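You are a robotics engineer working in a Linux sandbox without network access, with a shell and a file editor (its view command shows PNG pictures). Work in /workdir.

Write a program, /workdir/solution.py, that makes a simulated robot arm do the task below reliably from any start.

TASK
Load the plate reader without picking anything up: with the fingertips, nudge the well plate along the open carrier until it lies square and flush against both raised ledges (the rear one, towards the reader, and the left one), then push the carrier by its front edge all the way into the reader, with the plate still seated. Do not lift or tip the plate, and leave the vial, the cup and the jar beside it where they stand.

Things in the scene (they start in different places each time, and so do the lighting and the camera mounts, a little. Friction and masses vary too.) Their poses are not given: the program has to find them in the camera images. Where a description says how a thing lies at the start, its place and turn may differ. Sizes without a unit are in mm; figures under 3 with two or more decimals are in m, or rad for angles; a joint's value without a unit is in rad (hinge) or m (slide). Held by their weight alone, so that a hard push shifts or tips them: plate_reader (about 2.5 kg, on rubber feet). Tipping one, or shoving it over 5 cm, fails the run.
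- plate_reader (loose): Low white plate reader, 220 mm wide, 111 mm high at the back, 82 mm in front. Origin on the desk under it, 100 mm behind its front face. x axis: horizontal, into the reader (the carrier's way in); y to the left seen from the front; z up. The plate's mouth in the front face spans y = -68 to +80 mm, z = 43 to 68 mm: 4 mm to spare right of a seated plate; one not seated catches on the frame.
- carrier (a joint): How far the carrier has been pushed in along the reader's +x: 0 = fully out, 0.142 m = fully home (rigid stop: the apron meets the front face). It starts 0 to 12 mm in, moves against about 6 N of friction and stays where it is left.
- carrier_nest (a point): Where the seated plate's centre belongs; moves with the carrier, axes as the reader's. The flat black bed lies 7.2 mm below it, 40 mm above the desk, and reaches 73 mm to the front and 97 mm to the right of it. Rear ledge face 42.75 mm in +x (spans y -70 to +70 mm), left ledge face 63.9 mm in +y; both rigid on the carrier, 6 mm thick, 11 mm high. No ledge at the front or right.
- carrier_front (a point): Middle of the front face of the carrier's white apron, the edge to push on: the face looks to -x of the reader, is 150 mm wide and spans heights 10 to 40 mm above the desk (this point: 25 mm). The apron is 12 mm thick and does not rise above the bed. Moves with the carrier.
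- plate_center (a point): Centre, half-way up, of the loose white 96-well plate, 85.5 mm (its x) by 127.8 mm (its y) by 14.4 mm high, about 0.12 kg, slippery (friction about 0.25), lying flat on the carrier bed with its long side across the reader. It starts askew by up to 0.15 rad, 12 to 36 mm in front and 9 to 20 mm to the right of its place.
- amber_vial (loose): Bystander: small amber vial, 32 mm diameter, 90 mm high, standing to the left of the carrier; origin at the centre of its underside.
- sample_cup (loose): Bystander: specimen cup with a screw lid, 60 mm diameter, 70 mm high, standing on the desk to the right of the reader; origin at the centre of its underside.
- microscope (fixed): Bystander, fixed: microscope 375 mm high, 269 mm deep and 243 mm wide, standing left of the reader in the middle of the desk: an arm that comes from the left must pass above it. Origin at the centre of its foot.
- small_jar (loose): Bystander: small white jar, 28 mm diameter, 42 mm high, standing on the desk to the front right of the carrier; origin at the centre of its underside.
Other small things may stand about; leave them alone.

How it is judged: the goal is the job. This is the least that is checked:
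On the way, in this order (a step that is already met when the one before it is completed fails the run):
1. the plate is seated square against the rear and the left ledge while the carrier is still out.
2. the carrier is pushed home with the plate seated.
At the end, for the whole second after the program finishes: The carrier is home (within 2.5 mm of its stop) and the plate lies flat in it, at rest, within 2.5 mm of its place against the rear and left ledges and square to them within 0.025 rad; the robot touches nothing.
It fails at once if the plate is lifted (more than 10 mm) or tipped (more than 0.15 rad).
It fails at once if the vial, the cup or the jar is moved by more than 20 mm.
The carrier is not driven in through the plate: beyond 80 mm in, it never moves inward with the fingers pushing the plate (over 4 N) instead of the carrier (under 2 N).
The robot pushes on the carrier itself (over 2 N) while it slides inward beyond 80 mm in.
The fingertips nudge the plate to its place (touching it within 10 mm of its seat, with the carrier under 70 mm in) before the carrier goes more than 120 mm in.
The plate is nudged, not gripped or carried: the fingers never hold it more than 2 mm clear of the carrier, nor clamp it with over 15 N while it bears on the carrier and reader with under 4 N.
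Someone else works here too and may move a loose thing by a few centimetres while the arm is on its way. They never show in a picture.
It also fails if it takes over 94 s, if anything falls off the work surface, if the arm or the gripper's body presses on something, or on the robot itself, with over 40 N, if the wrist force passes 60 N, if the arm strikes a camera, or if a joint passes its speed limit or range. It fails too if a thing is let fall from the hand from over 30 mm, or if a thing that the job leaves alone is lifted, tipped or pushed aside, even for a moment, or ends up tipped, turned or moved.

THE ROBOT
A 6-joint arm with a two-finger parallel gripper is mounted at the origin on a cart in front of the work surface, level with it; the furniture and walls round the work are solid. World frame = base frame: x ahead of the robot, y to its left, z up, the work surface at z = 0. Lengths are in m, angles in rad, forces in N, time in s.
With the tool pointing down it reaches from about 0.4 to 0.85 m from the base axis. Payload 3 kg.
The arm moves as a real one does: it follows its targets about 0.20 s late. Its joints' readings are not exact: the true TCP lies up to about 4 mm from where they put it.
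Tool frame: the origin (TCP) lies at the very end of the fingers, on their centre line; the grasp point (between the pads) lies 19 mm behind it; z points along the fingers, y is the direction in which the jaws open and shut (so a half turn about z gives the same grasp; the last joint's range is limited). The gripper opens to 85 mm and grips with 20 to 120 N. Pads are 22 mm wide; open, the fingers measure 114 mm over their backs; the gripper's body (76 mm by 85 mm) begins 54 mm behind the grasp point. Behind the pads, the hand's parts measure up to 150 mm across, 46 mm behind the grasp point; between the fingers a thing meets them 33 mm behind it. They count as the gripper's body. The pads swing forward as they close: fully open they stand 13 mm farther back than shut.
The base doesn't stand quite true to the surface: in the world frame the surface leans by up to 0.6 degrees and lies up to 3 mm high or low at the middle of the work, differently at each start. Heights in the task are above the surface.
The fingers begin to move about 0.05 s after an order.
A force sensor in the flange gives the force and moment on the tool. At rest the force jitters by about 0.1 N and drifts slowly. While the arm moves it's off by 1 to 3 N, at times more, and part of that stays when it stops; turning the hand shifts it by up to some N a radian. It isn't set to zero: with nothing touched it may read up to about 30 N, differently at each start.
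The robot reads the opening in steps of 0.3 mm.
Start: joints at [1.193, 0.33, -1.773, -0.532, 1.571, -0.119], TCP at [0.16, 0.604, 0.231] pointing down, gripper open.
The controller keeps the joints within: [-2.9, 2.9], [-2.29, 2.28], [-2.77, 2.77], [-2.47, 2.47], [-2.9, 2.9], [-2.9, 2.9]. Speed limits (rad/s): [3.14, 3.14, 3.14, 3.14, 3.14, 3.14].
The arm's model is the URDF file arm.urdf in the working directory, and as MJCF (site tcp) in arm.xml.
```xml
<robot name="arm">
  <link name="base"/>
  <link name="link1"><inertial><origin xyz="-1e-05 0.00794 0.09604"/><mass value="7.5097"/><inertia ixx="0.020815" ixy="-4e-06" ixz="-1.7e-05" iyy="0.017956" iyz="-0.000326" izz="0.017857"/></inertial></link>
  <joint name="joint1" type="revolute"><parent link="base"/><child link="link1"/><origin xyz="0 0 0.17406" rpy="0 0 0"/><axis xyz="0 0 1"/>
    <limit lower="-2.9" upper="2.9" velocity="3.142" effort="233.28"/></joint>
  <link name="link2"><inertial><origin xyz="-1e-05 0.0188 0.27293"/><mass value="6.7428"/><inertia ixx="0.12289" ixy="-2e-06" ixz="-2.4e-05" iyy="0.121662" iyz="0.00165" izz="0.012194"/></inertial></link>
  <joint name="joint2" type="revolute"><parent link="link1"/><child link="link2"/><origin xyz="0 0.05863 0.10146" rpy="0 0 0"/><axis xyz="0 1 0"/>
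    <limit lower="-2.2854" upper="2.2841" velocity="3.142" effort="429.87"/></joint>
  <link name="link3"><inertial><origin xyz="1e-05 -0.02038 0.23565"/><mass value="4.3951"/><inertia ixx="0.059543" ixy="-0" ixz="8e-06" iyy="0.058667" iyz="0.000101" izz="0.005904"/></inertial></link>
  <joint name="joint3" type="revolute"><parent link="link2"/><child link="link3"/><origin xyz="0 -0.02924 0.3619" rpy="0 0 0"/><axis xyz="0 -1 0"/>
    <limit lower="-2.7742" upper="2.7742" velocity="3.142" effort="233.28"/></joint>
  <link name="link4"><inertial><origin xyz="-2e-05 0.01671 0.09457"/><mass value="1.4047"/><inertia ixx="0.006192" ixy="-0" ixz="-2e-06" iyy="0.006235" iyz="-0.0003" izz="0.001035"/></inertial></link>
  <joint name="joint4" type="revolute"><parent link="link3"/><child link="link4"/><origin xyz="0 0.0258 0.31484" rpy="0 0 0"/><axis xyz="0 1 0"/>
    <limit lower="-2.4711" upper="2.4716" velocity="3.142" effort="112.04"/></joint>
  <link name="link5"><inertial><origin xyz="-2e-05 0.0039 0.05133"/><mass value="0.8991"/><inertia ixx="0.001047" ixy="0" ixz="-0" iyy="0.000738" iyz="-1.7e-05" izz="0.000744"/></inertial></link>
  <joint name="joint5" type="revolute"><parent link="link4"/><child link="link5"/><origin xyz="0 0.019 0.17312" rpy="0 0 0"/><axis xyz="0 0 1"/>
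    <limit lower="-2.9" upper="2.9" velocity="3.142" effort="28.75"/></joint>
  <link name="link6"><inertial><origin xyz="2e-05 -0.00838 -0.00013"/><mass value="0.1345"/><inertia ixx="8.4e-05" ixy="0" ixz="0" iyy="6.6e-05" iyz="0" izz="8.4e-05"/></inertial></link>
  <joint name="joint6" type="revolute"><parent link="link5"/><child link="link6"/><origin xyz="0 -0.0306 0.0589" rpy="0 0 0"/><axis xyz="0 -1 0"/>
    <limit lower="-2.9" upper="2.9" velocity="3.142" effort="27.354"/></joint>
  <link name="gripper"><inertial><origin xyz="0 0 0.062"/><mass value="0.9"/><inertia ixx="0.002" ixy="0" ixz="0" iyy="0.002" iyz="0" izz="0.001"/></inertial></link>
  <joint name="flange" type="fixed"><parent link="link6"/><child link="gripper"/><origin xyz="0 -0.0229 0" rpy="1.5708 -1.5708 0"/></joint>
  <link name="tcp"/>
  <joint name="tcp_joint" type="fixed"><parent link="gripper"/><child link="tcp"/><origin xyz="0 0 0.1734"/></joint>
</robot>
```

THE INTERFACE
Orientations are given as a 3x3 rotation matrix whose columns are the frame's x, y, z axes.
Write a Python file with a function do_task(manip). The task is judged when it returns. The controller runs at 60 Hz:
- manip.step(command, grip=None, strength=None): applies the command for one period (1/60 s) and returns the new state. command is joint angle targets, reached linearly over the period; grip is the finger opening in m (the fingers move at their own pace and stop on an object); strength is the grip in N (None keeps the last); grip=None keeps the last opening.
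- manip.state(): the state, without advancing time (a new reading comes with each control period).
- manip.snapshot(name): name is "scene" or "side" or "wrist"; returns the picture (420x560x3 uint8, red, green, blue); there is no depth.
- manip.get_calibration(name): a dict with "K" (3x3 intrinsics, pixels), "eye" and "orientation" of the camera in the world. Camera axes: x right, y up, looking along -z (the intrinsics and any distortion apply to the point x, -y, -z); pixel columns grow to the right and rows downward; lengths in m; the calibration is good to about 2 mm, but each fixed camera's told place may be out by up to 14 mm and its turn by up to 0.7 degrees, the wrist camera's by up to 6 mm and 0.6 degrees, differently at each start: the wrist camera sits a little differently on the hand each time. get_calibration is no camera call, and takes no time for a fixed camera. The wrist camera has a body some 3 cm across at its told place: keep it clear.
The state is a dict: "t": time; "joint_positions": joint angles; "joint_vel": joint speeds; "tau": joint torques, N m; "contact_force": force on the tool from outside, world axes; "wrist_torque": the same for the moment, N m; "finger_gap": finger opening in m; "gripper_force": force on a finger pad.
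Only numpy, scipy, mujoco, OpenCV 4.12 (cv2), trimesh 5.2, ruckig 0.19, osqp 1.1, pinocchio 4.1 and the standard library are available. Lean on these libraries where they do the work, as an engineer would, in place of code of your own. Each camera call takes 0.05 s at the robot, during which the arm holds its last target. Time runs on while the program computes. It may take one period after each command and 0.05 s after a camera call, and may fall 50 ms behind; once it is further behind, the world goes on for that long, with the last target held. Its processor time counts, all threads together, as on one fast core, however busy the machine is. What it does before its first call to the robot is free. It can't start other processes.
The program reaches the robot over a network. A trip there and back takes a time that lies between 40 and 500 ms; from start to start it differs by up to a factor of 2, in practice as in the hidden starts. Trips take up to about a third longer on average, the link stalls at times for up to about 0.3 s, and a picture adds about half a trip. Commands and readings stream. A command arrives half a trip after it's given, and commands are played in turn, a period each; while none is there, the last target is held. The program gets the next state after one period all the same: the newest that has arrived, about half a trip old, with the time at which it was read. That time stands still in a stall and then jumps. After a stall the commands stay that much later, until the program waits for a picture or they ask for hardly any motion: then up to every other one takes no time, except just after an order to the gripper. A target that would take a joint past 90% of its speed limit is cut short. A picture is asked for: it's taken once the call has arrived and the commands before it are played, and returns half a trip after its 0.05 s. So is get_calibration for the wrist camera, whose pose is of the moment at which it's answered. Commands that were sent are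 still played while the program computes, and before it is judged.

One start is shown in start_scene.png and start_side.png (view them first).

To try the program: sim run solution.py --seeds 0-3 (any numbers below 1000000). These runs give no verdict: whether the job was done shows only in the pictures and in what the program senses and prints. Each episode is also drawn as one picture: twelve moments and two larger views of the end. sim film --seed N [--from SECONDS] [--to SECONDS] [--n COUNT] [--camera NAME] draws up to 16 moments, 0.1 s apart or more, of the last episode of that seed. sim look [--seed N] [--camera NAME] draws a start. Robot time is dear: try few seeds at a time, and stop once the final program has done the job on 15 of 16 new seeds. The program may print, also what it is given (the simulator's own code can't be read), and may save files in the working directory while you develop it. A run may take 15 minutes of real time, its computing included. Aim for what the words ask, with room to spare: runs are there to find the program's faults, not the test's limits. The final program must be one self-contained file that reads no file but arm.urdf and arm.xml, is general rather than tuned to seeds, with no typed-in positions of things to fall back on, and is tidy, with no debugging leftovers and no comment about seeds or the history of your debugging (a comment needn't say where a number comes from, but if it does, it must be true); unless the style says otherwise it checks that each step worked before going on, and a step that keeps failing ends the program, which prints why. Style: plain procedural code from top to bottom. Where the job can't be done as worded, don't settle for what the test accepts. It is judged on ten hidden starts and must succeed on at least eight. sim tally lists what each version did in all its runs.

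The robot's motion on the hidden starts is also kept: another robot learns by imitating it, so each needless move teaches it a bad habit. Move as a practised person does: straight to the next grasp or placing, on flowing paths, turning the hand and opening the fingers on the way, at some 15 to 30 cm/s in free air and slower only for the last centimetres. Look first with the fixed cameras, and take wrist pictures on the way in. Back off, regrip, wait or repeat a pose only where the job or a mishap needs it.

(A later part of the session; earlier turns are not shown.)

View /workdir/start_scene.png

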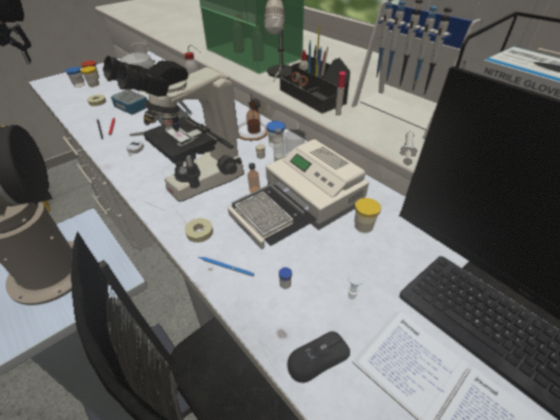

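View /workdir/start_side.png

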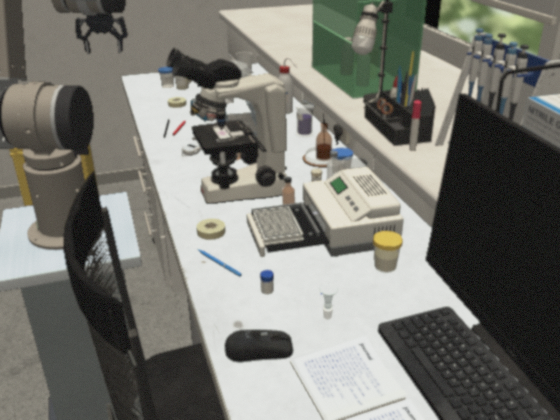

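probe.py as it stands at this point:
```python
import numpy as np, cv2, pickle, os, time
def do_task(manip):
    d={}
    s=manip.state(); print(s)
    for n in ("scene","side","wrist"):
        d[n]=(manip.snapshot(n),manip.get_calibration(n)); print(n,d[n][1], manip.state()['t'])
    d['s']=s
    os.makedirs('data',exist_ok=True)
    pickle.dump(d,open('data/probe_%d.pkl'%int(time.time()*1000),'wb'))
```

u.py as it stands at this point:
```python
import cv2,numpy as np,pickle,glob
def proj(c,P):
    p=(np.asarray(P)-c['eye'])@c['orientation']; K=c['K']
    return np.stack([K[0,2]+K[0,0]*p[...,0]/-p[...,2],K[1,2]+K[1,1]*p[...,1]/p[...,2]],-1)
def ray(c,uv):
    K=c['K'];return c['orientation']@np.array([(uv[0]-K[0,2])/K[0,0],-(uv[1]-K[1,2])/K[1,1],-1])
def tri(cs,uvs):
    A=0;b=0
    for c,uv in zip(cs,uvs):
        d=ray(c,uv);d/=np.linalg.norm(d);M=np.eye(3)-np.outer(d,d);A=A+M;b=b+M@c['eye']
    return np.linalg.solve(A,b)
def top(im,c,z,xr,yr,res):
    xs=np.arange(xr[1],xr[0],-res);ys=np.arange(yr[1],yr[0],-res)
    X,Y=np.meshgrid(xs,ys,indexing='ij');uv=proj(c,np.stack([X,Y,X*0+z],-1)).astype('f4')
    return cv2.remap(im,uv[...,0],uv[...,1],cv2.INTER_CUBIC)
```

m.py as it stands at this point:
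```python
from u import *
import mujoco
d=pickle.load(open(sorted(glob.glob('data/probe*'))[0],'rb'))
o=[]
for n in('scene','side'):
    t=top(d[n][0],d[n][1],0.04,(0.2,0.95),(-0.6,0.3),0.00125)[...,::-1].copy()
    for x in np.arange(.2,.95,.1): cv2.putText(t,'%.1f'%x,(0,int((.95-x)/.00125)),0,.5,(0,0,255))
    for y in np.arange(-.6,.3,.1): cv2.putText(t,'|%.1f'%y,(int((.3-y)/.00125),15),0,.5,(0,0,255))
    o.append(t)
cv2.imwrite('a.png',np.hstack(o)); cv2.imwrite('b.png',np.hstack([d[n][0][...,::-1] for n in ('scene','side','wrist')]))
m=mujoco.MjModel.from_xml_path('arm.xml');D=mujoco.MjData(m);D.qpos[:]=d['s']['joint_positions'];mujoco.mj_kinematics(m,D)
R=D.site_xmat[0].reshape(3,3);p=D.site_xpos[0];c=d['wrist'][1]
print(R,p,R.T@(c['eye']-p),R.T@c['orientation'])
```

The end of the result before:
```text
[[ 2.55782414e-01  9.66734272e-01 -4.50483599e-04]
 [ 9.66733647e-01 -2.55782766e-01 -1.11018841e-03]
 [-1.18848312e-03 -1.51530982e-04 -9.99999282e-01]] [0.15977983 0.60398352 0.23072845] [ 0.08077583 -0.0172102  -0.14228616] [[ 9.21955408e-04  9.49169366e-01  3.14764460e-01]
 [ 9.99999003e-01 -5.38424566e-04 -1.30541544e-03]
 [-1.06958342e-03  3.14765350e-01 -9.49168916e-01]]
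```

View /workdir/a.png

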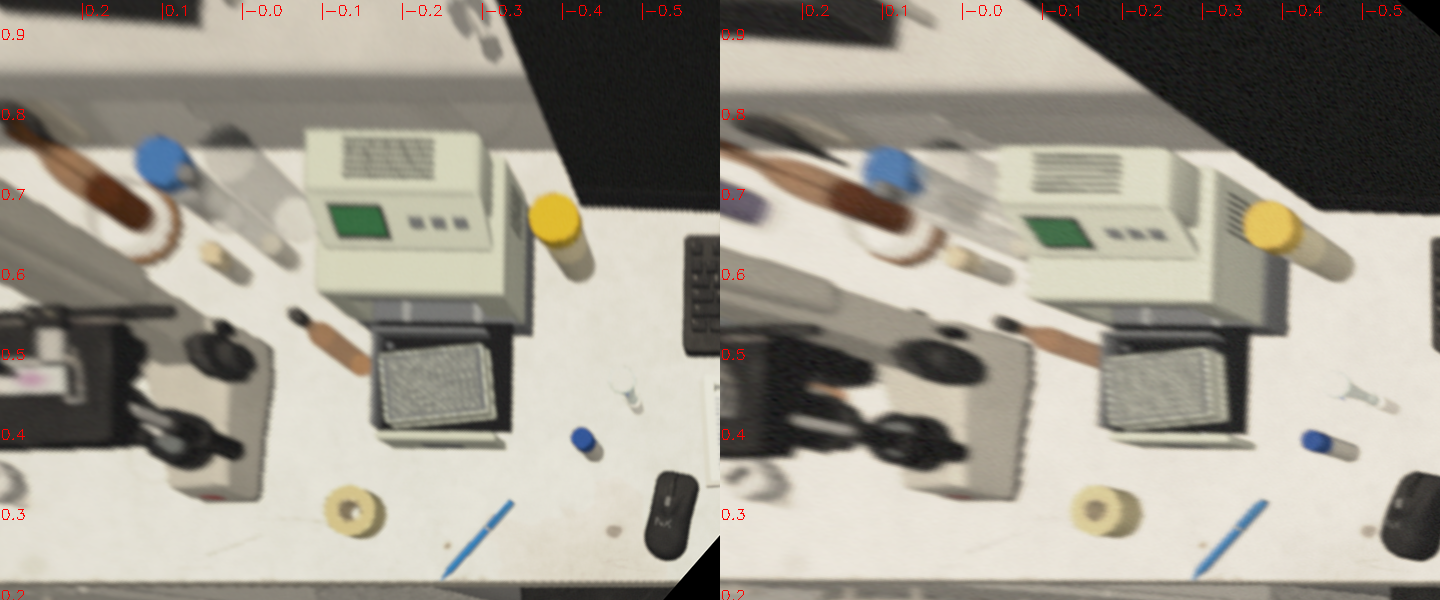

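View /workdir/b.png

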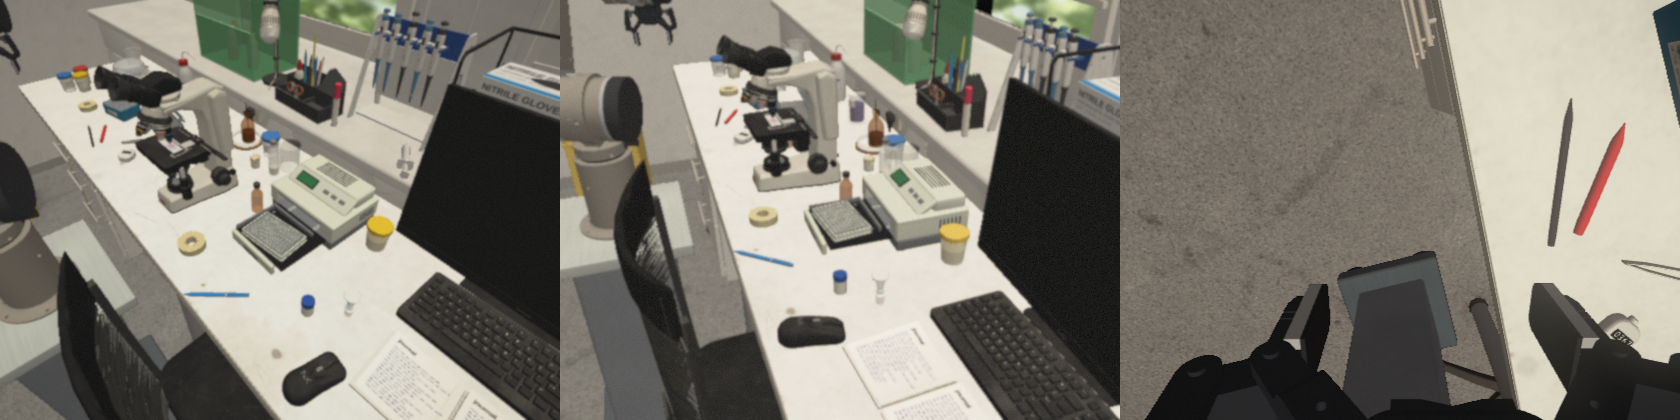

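```bash
cd /workdir; cat > probe.py <<'E'
import numpy as np, cv2, pickle, os, time, mujoco
from scipy.spatial.transform import Rotation as Rot
M=mujoco.MjModel.from_xml_path('arm.xml');D=mujoco.MjData(M)
def fk(q):
    D.qpos[:]=q;mujoco.mj_kinematics(M,D);return D.site_xpos[0].copy(),D.site_xmat[0].reshape(3,3).copy()
def ori(yaw,tilt): return Rot.from_euler('ZYX',[yaw,-tilt,np.pi]).as_matrix()
def ik(p,R,q):
    J=np.zeros((6,6));q=q.copy()
    for i in range(20):
        p0,R0=fk(q);e=np.r_[p-p0,Rot.from_matrix(R@R0.T).as_rotvec()]
        if abs(e).max()<1e-6:break
        mujoco.mj_comPos(M,D);mujoco.mj_jacSite(M,D,J[:3],J[3:],0);q+=np.linalg.solve(J,e)
    return q
def do_task(manip):
    d={'w':[],'log':[]}
    for n in ("scene","side"): d[n]=(manip.snapshot(n),manip.get_calibration(n))
    q=manip.state()['joint_positions'];p,R=fk(q);cur=np.r_[p,np.arctan2(R[1,0],R[0,0]),0]
    def go(pts,win,grip=None):
        nonlocal q,cur
        P=[cur];T=[0]
        for x,v in pts: x=np.array(x);T.append(T[-1]+np.linalg.norm(x[:3]-P[-1][:3])/v);P.append(x)
        P=np.array(P);n=int(win*60);t=np.arange(-n,T[-1]*60+n+1)/60;w=np.hanning(n+2)[1:-1];w/=w.sum()
        S=np.stack([np.convolve(np.interp(t,T,P[:,k]),w,'valid') for k in range(5)],1)
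        for s in list(S)+[S[-1]]*20:
            q=ik(s[:3],ori(s[3],s[4]),q);st=manip.step(q,grip);d['log'].append((q,st))
        cur=S[-1]
        im=manip.snapshot('wrist');s=manip.state();c=manip.get_calibration('wrist');d['w'].append((im,c,s));print(s['t'],q.round(2),(fk(s['joint_positions'])[0]-cur[:3]).round(4),s['contact_force'].round(1),s['finger_gap'])
    go([([.26,.45,.46,1.0,0],.3),([.42,.15,.46,.5,.1],.3),([.40,-.17,.46,0.1,.2],.3),([.38,-.25,.2,0,.26],.3)],.9)
    go([([.38,-.25,.12,0,.26],.15)],.4,0.0)
    go([([.39,-.25,.08,0,.26],.1)],.4,0.0)
    go([([.44,-.33,.085,0,.26],.1)],.4,0.0)
    pickle.dump(d,open('data/hover_%d.pkl'%int(time.time()*1000),'wb'))
E
sim run probe.py --seeds 0-2; cat > m.py <<'E'
from u import *
fs=sorted(glob.glob('data/hover*'))
cv2.imwrite('a.png',np.vstack([np.hstack([w[0][...,::-1] for w in pickle.load(open(f,'rb'))['w']]) for f in fs]))
E
python m.py
```

View /workdir/a.png

```text
seed 0: stopped at 10.44 s: the arm or the gripper's body pressed on something with over 40 N (arm forearm on chair_c1) (10.44 s, 0.05 s of it while the program computed)
  peaks (forces smoothed over 0.04 s; joint_speed as a share of its limit): {'wrist_N': 1.09, 'joint_speed': 0.4}
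  printed:
    6.9167 [-0.84 -0.02 -2.56 -1.14  1.76 -0.83] [-0.0001  0.      0.0002] [ 14.5   2.9 -17.5] 0.08532
    9.0167 [-0.84  0.38 -2.64 -1.63  1.76 -0.83] [ 0.     -0.      0.0002] [ 14.8   2.7 -17.3] 0.0
seed 1: stopped at 10.36 s: the arm or the gripper's body pressed on something with over 40 N (arm forearm on chair_c1) (10.36 s)
  peaks (forces smoothed over 0.04 s; joint_speed as a share of its limit): {'wrist_N': 1.45, 'joint_speed': 0.38}
  printed:
    6.7833 [-0.84 -0.02 -2.56 -1.14  1.76 -0.83] [-0.     -0.      0.0002] [ -7.8 -11.4  -6.2] 0.08532
    8.9417 [-0.84  0.38 -2.64 -1.63  1.76 -0.83] [ 0.     -0.      0.0001] [ -8.4 -11.5  -5.9] 0.0
seed 2: stopped at 10.51 s: the arm or the gripper's body pressed on something with over 40 N (arm forearm on chair_c1) (10.51 s, 0.05 s of it while the program computed)
  peaks (forces smoothed over 0.04 s; joint_speed as a share of its limit): {'wrist_N': 1.21, 'joint_speed': 0.4}
  printed:
    6.7583 [-0.84 -0.02 -2.56 -1.14  1.76 -0.83] [-0.0001  0.      0.0004] [ -3.3  -5.9 -17.8] 0.08532
    9.0083 [-0.84  0.38 -2.64 -1.63  1.76 -0.83] [ 0.     -0.      0.0001] [ -3.5  -6.2 -17.5] 0.0
seed 0 drawn, picture: /workdir/pics/film_5_0.png
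seed 1 drawn, picture: /workdir/pics/film_5_1.png
seed 2 drawn, picture: /workdir/pics/film_5_2.png
3 run
Traceback (most recent call last):
  File "/workdir/m.py", line 3, in <module>
    cv2.imwrite('a.png',np.vstack([np.hstack([w[0][...,::-1] for w in pickle.load(open(f,'rb'))['w']]) for f in fs]))
                        ~~~~~~~~~^^^^^^^^^^^^^^^^^^^^^^^^^^^^^^^^^^^^^^^^^^^^^^^^^^^^^^^^^^^^^^^^^^^^^^^^^^^^^^^^^^^
ValueError: need at least one array to concatenate
```

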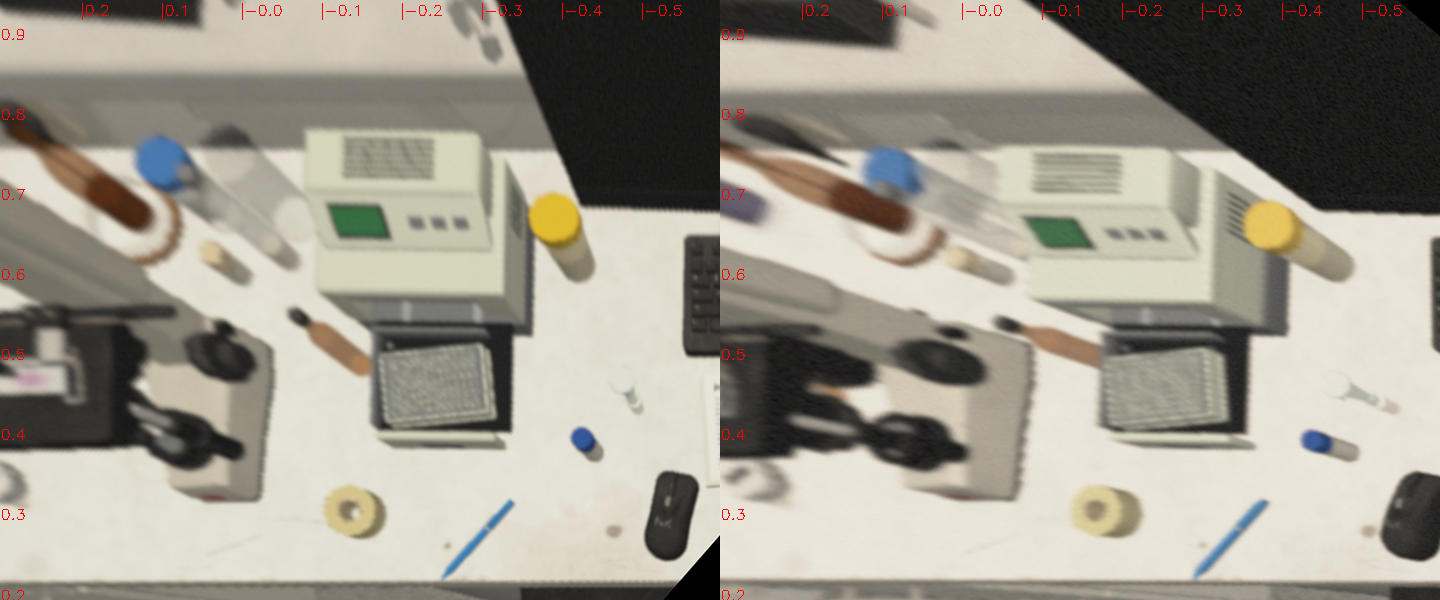

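View /workdir/pics/film_5_0.png

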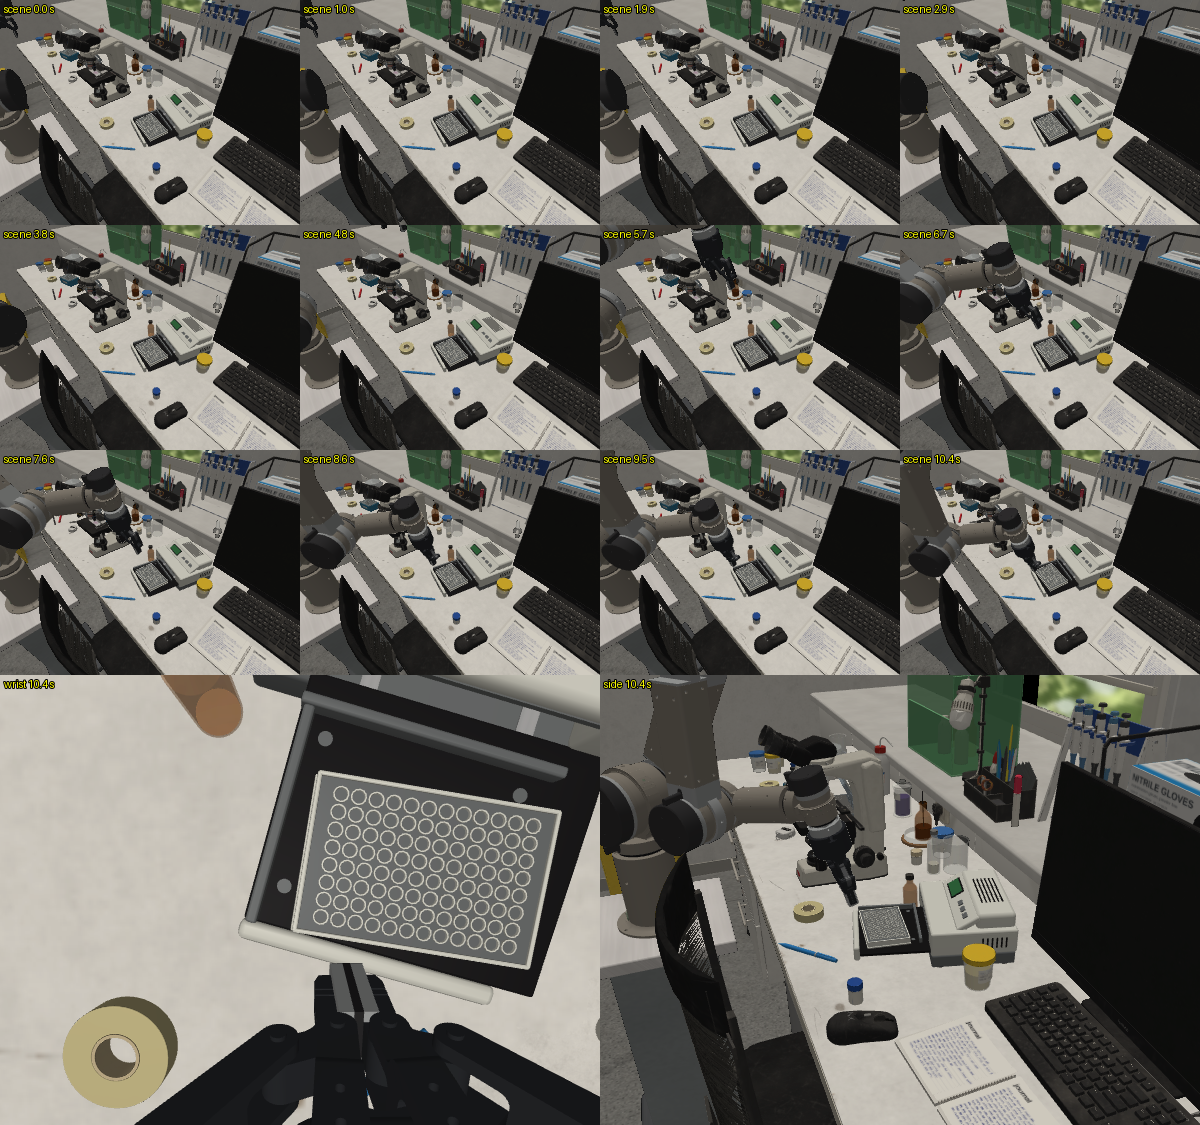

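```bash
cd /workdir; cat > m.py <<'E'
from u import *
o=[]
for f in sorted(glob.glob('data/probe*')):
    d=pickle.load(open(f,'rb'))
    o.append(np.hstack([cv2.resize(d['scene'][0][210:420,0:210,::-1],None,fx=3,fy=3),cv2.resize(d['side'][0][140:350,0:210,::-1],None,fx=3,fy=3)]))
cv2.imwrite('a.png',np.vstack(o))
E
python m.py; sim film --seed 0 --from 9 --to 10.44 --n 4 --camera side
```

View /workdir/a.png

```text
picture: /workdir/pics/part_0_0.png
```

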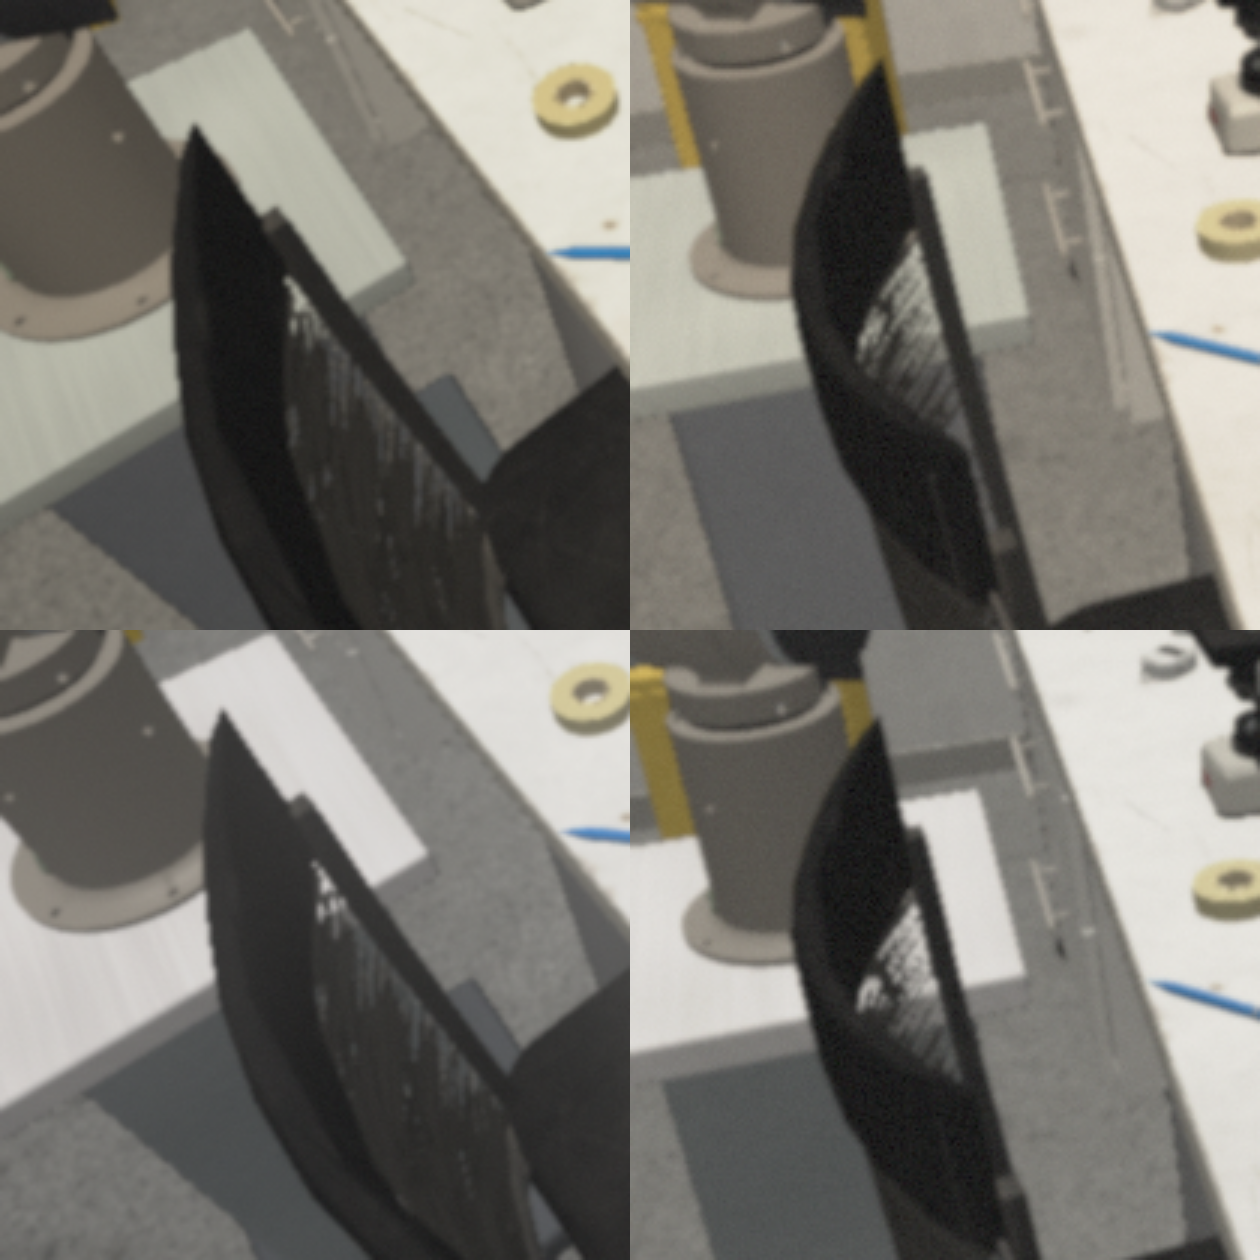

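```bash
cd /workdir; cat > m.py <<'E'
from u import *
from probe import *
fs=sorted(glob.glob('data/probe*'))
for f,a,b in zip(fs,[(195,124),(223,708-630)],[(882-630,62),(880-630,715-630)]):
    d=pickle.load(open(f,'rb'));print(d['scene'][1]['eye'])
    print(tri([d['scene'][1],d['side'][1]],[(a[0]/3,a[1]/3+210),(b[0]/3,b[1]/3+140)]))
np.set_printoptions(precision=3,suppress=True)
q0=np.array([-0.84,0.38,-2.64,-1.63,1.76,-0.83])
def show(p,R,l):
    q=ik(np.array(p),R,q0);fk(q);print(l,p,q,'j3',D.xpos[3],'j4',D.xpos[4])
show([.39,-.25,.08],ori(0,.26),'hit')
for p in ([.36,-.25,.025],[.33,-.22,.025],[.36,-.3,.025],[.44,-.34,.045]):
  for t in (0,-.15,-.3): show(p,ori(0,t),t)
E
python m.py
```

View /workdir/pics/part_0_0.png

```text
[ 0.11143797 -0.68488967  0.63271853]
[ 0.09294048 -0.18640593  0.21533673]
[ 0.08669175 -0.70949516  0.6344364 ]
[ 0.08416506 -0.17641861  0.22217266]
hit [0.39, -0.25, 0.08] [-0.825  0.612 -2.617 -1.837  1.761 -0.808] j3 [ 0.163 -0.133  0.572] j4 [ 0.163 -0.095  0.258]
0 [0.36, -0.25, 0.025] [-0.777  0.637 -2.553 -1.62   1.571 -0.777] j3 [ 0.174 -0.13   0.566] j4 [ 0.181 -0.101  0.252]
-0.15 [0.36, -0.25, 0.025] [-0.725  0.535 -2.461 -1.313  1.472 -0.72 ] j3 [ 0.157 -0.1    0.587] j4 [ 0.209 -0.111  0.275]
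-0.3 [0.36, -0.25, 0.025] [-0.68   0.483 -2.35  -1.026  1.384 -0.658] j3 [ 0.149 -0.083  0.596] j4 [ 0.24  -0.123  0.296]
0 [0.33, -0.22, 0.025] [-0.776  0.668 -2.687 -1.784  1.571 -0.776] j3 [ 0.181 -0.136  0.56 ] j4 [ 0.151 -0.071  0.252]
-0.15 [0.33, -0.22, 0.025] [-0.719  0.516 -2.595 -1.427  1.472 -0.714] j3 [ 0.154 -0.096  0.59 ] j4 [ 0.178 -0.082  0.276]
-0.3 [0.33, -0.22, 0.025] [-0.67   0.436 -2.483 -1.111  1.386 -0.648] j3 [ 0.138 -0.072  0.604] j4 [ 0.209 -0.095  0.296]
0 [0.36, -0.3, 0.025] [-0.854  0.637 -2.456 -1.522  1.571 -0.854] j3 [ 0.164 -0.143  0.566] j4 [ 0.193 -0.138  0.252]
-0.15 [0.36, -0.3, 0.025] [-0.801  0.563 -2.369 -1.256  1.463 -0.796] j3 [ 0.156 -0.118  0.582] j4 [ 0.22  -0.147  0.274]
-0.3 [0.36, -0.3, 0.025] [-0.755  0.527 -2.264 -0.998  1.367 -0.732] j3 [ 0.153 -0.103  0.588] j4 [ 0.249 -0.159  0.293]
0 [0.44, -0.34, 0.045] [-0.792  0.629 -2.169 -1.226  1.571 -0.792] j3 [ 0.17  -0.131  0.568] j4 [ 0.263 -0.188  0.272]
-0.15 [0.44, -0.34, 0.045] [-0.75   0.598 -2.068 -0.985  1.469 -0.744] j3 [ 0.169 -0.117  0.575] j4 [ 0.292 -0.197  0.295]
-0.3 [0.44, -0.34, 0.045] [-0.713  0.596 -1.949 -0.744  1.376 -0.69 ] j3 [ 0.173 -0.111  0.575] j4 [ 0.324 -0.207  0.315]
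```

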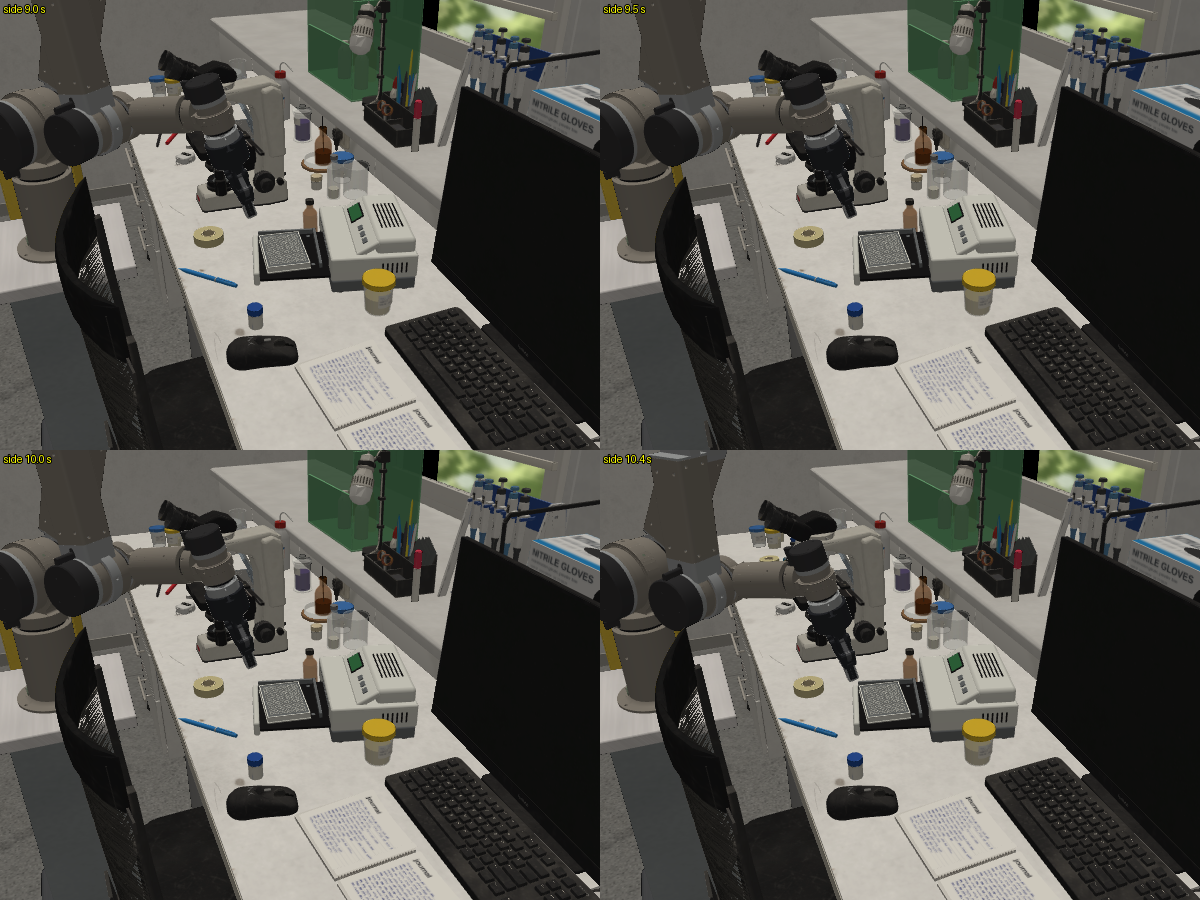

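```bash
cd /workdir; cat > clr.py <<'E'
from u import *
from probe import *
def housing(q,r=.058,l=.115):
    fk(q);c=D.xpos[4].copy();a=np.array([np.sin(q[0]),-np.cos(q[0]),0]);b=np.cross(a,[0,0,1]);t=np.linspace(0,6.28,40)[:,None]
    return np.vstack([c+a*s+r*(np.cos(t)*b+np.sin(t)*[0,0,1]) for s in np.linspace(0,l,6)])
def clear(q):
    P=housing(q);lo=np.array([-.05,-.6,-1]);hi=np.array([.10,-.175,.225])
    d=np.maximum(lo-P,P-hi);return (np.linalg.norm(np.maximum(d,0),axis=1)+np.minimum(d.max(1),0)).min()*1000
if __name__=='__main__':
    np.set_printoptions(precision=3,suppress=True)
    q0=np.array([-0.84,0.38,-2.64,-1.63,1.76,-0.83])
    d=pickle.load(open(sorted(glob.glob('data/probe*'))[1],'rb'))
    im=cv2.resize(cv2.imread('pics/part_0_0.png')[:450,:600],(1680,1260))
    for u in proj(d['side'][1],housing(q0)): cv2.circle(im,tuple((u*3).astype(int)),2,(0,0,255),-1)
    cv2.imwrite('a.png',im[:800,:1000])
    for z in (.08,.09,.1,.12): print(z,clear(ik(np.array([.39,-.25,z]),ori(0,.26),q0)))
    for p in ([.36,-.25,.03],[.33,-.22,.03],[.34,-.3,.03],[.38,-.3,.03],[.38,-.25,.046],[.35,-.29,.046],[.44,-.35,.046],[.41,-.38,.046],[.45,-.28,.03],[.5,-.28,.03]):
        print(p,[round(clear(ik(np.array(p),ori(0,t),q0))) for t in (.1,0,-.1,-.2,-.3,-.4)],[round(clear(ik(np.array(p),Rot.from_euler('x',r).as_matrix()@ori(0,-.2),q0))) for r in (-.2,.2)])
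E
python clr.py
```

View /workdir/a.png

```text
0.08 -7.63070277589592
0.09 -7.630693610853181
0.1 -3.7224595174810693
0.12 15.13180411805677
[0.36, -0.25, 0.03] [-7, -3, 3, 24, 50, 76] [22, 49]
[0.33, -0.22, 0.03] [-6, -3, 3, 11, 30, 54] [25, 34]
[0.34, -0.3, 0.03] [-22, -17, -6, 14, 37, 61] [1, 42]
[0.38, -0.3, 0.03] [-13, -3, 17, 42, 67, 93] [22, 66]
[0.38, -0.25, 0.046] [-2, 1, 22, 49, 75, 102] [31, 73]
[0.35, -0.29, 0.046] [-20, -8, 9, 31, 55, 79] [7, 59]
[0.44, -0.35, 0.046] [28, 51, 76, 101, 127, 153] [83, 122]
[0.41, -0.38, 0.046] [10, 32, 56, 80, 104, 129] [60, 103]
[0.45, -0.28, 0.03] [23, 46, 71, 98, 125, 153] [84, 116]
[0.5, -0.28, 0.03] [68, 91, 116, 143, 171, 200] [132, 158]
```

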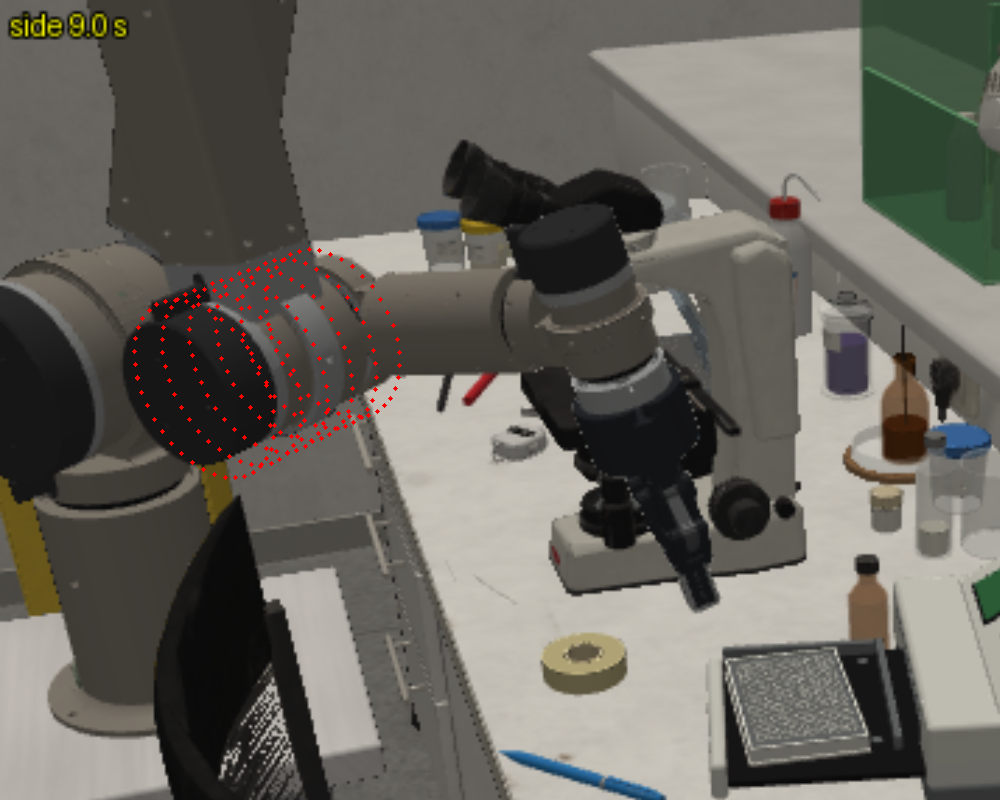

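```bash
cd /workdir; sed -i 's/r=.058,l=.115/r=.053,l=.135/' clr.py; python - <<'E'
s=open('probe.py').read()
a=s.index("    go([([.26");b=s.index("    pickle.dump")
s=s[:a]+"""    go([([.26,.45,.46,1.0,0],.3),([.42,.15,.46,.5,0],.3),([.42,-.17,.46,0.1,0],.3),([.43,-.23,.2,0,0],.3)],.9)
    go([([.40,-.24,.085,0,-.2],.15)],.4,0.0)
"""+s[b:]
open('probe.py','w').write(s)
E
sim run probe.py --seeds 0-3; cat > m.py <<'E'
from u import *
fs=sorted(glob.glob('data/hover*'))
cv2.imwrite('a.png',np.hstack([np.vstack([w[0][...,::-1] for w in pickle.load(open(f,'rb'))['w']]) for f in fs]))
E
python m.py
```

View /workdir/a.png

```text
seed 0: ran (11.17 s)
  peaks (forces smoothed over 0.04 s; joint_speed as a share of its limit): {'wrist_N': 1.1, 'joint_speed': 0.33}
  printed:
    6.825 [-0.64  0.04 -2.26 -0.73  1.57 -0.64] [-0.      0.0001  0.0002] [ 14.9   3.  -20.2] 0.08532
    9.3333 [-0.64  0.33 -2.3  -0.89  1.45 -0.63] [-0.0005 -0.0009  0.0001] [ 14.4   2.6 -22.2] 0.0
seed 1: ran (11.04 s)
  peaks (forces smoothed over 0.04 s; joint_speed as a share of its limit): {'wrist_N': 1.1, 'joint_speed': 0.32}
  printed:
    6.7667 [-0.64  0.04 -2.26 -0.73  1.57 -0.64] [0.     0.     0.0002] [ -6.5 -11.4  -4.7] 0.08532
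    9.25 [-0.64  0.33 -2.3  -0.89  1.45 -0.63] [-0.0005 -0.0009  0.0001] [ -5.3 -11.3  -4.1] 0.0
seed 2: ran (10.92 s)
  peaks (forces smoothed over 0.04 s; joint_speed as a share of its limit): {'wrist_N': 1.16, 'joint_speed': 0.33}
  printed:
    6.7083 [-0.64  0.04 -2.26 -0.73  1.57 -0.64] [-0.0001  0.0001  0.0003] [ -3.3  -6.1 -17.5] 0.08532
    9.1167 [-0.64  0.33 -2.3  -0.89  1.45 -0.63] [-0.0005 -0.0008  0.0001] [ -2.7  -5.8 -16.8] 0.0
seed 3: ran (10.66 s)
  peaks (forces smoothed over 0.04 s; joint_speed as a share of its limit): {'wrist_N': 1.1, 'joint_speed': 0.33}
  printed:
    6.5 [-0.64  0.04 -2.26 -0.73  1.57 -0.64] [0.     0.     0.0005] [ 6.2 -2.3  0.8] 0.08532
    8.875 [-0.64  0.33 -2.3  -0.89  1.45 -0.63] [-0.0004 -0.0008  0.0002] [ 6.1 -2.6  0.1] 0.0
seed 0 drawn, picture: /workdir/pics/film_9_0.png
seed 1 drawn, picture: /workdir/pics/film_9_1.png
seed 2 drawn, picture: /workdir/pics/film_9_2.png
seed 3 drawn, picture: /workdir/pics/film_9_3.png
4 run
```

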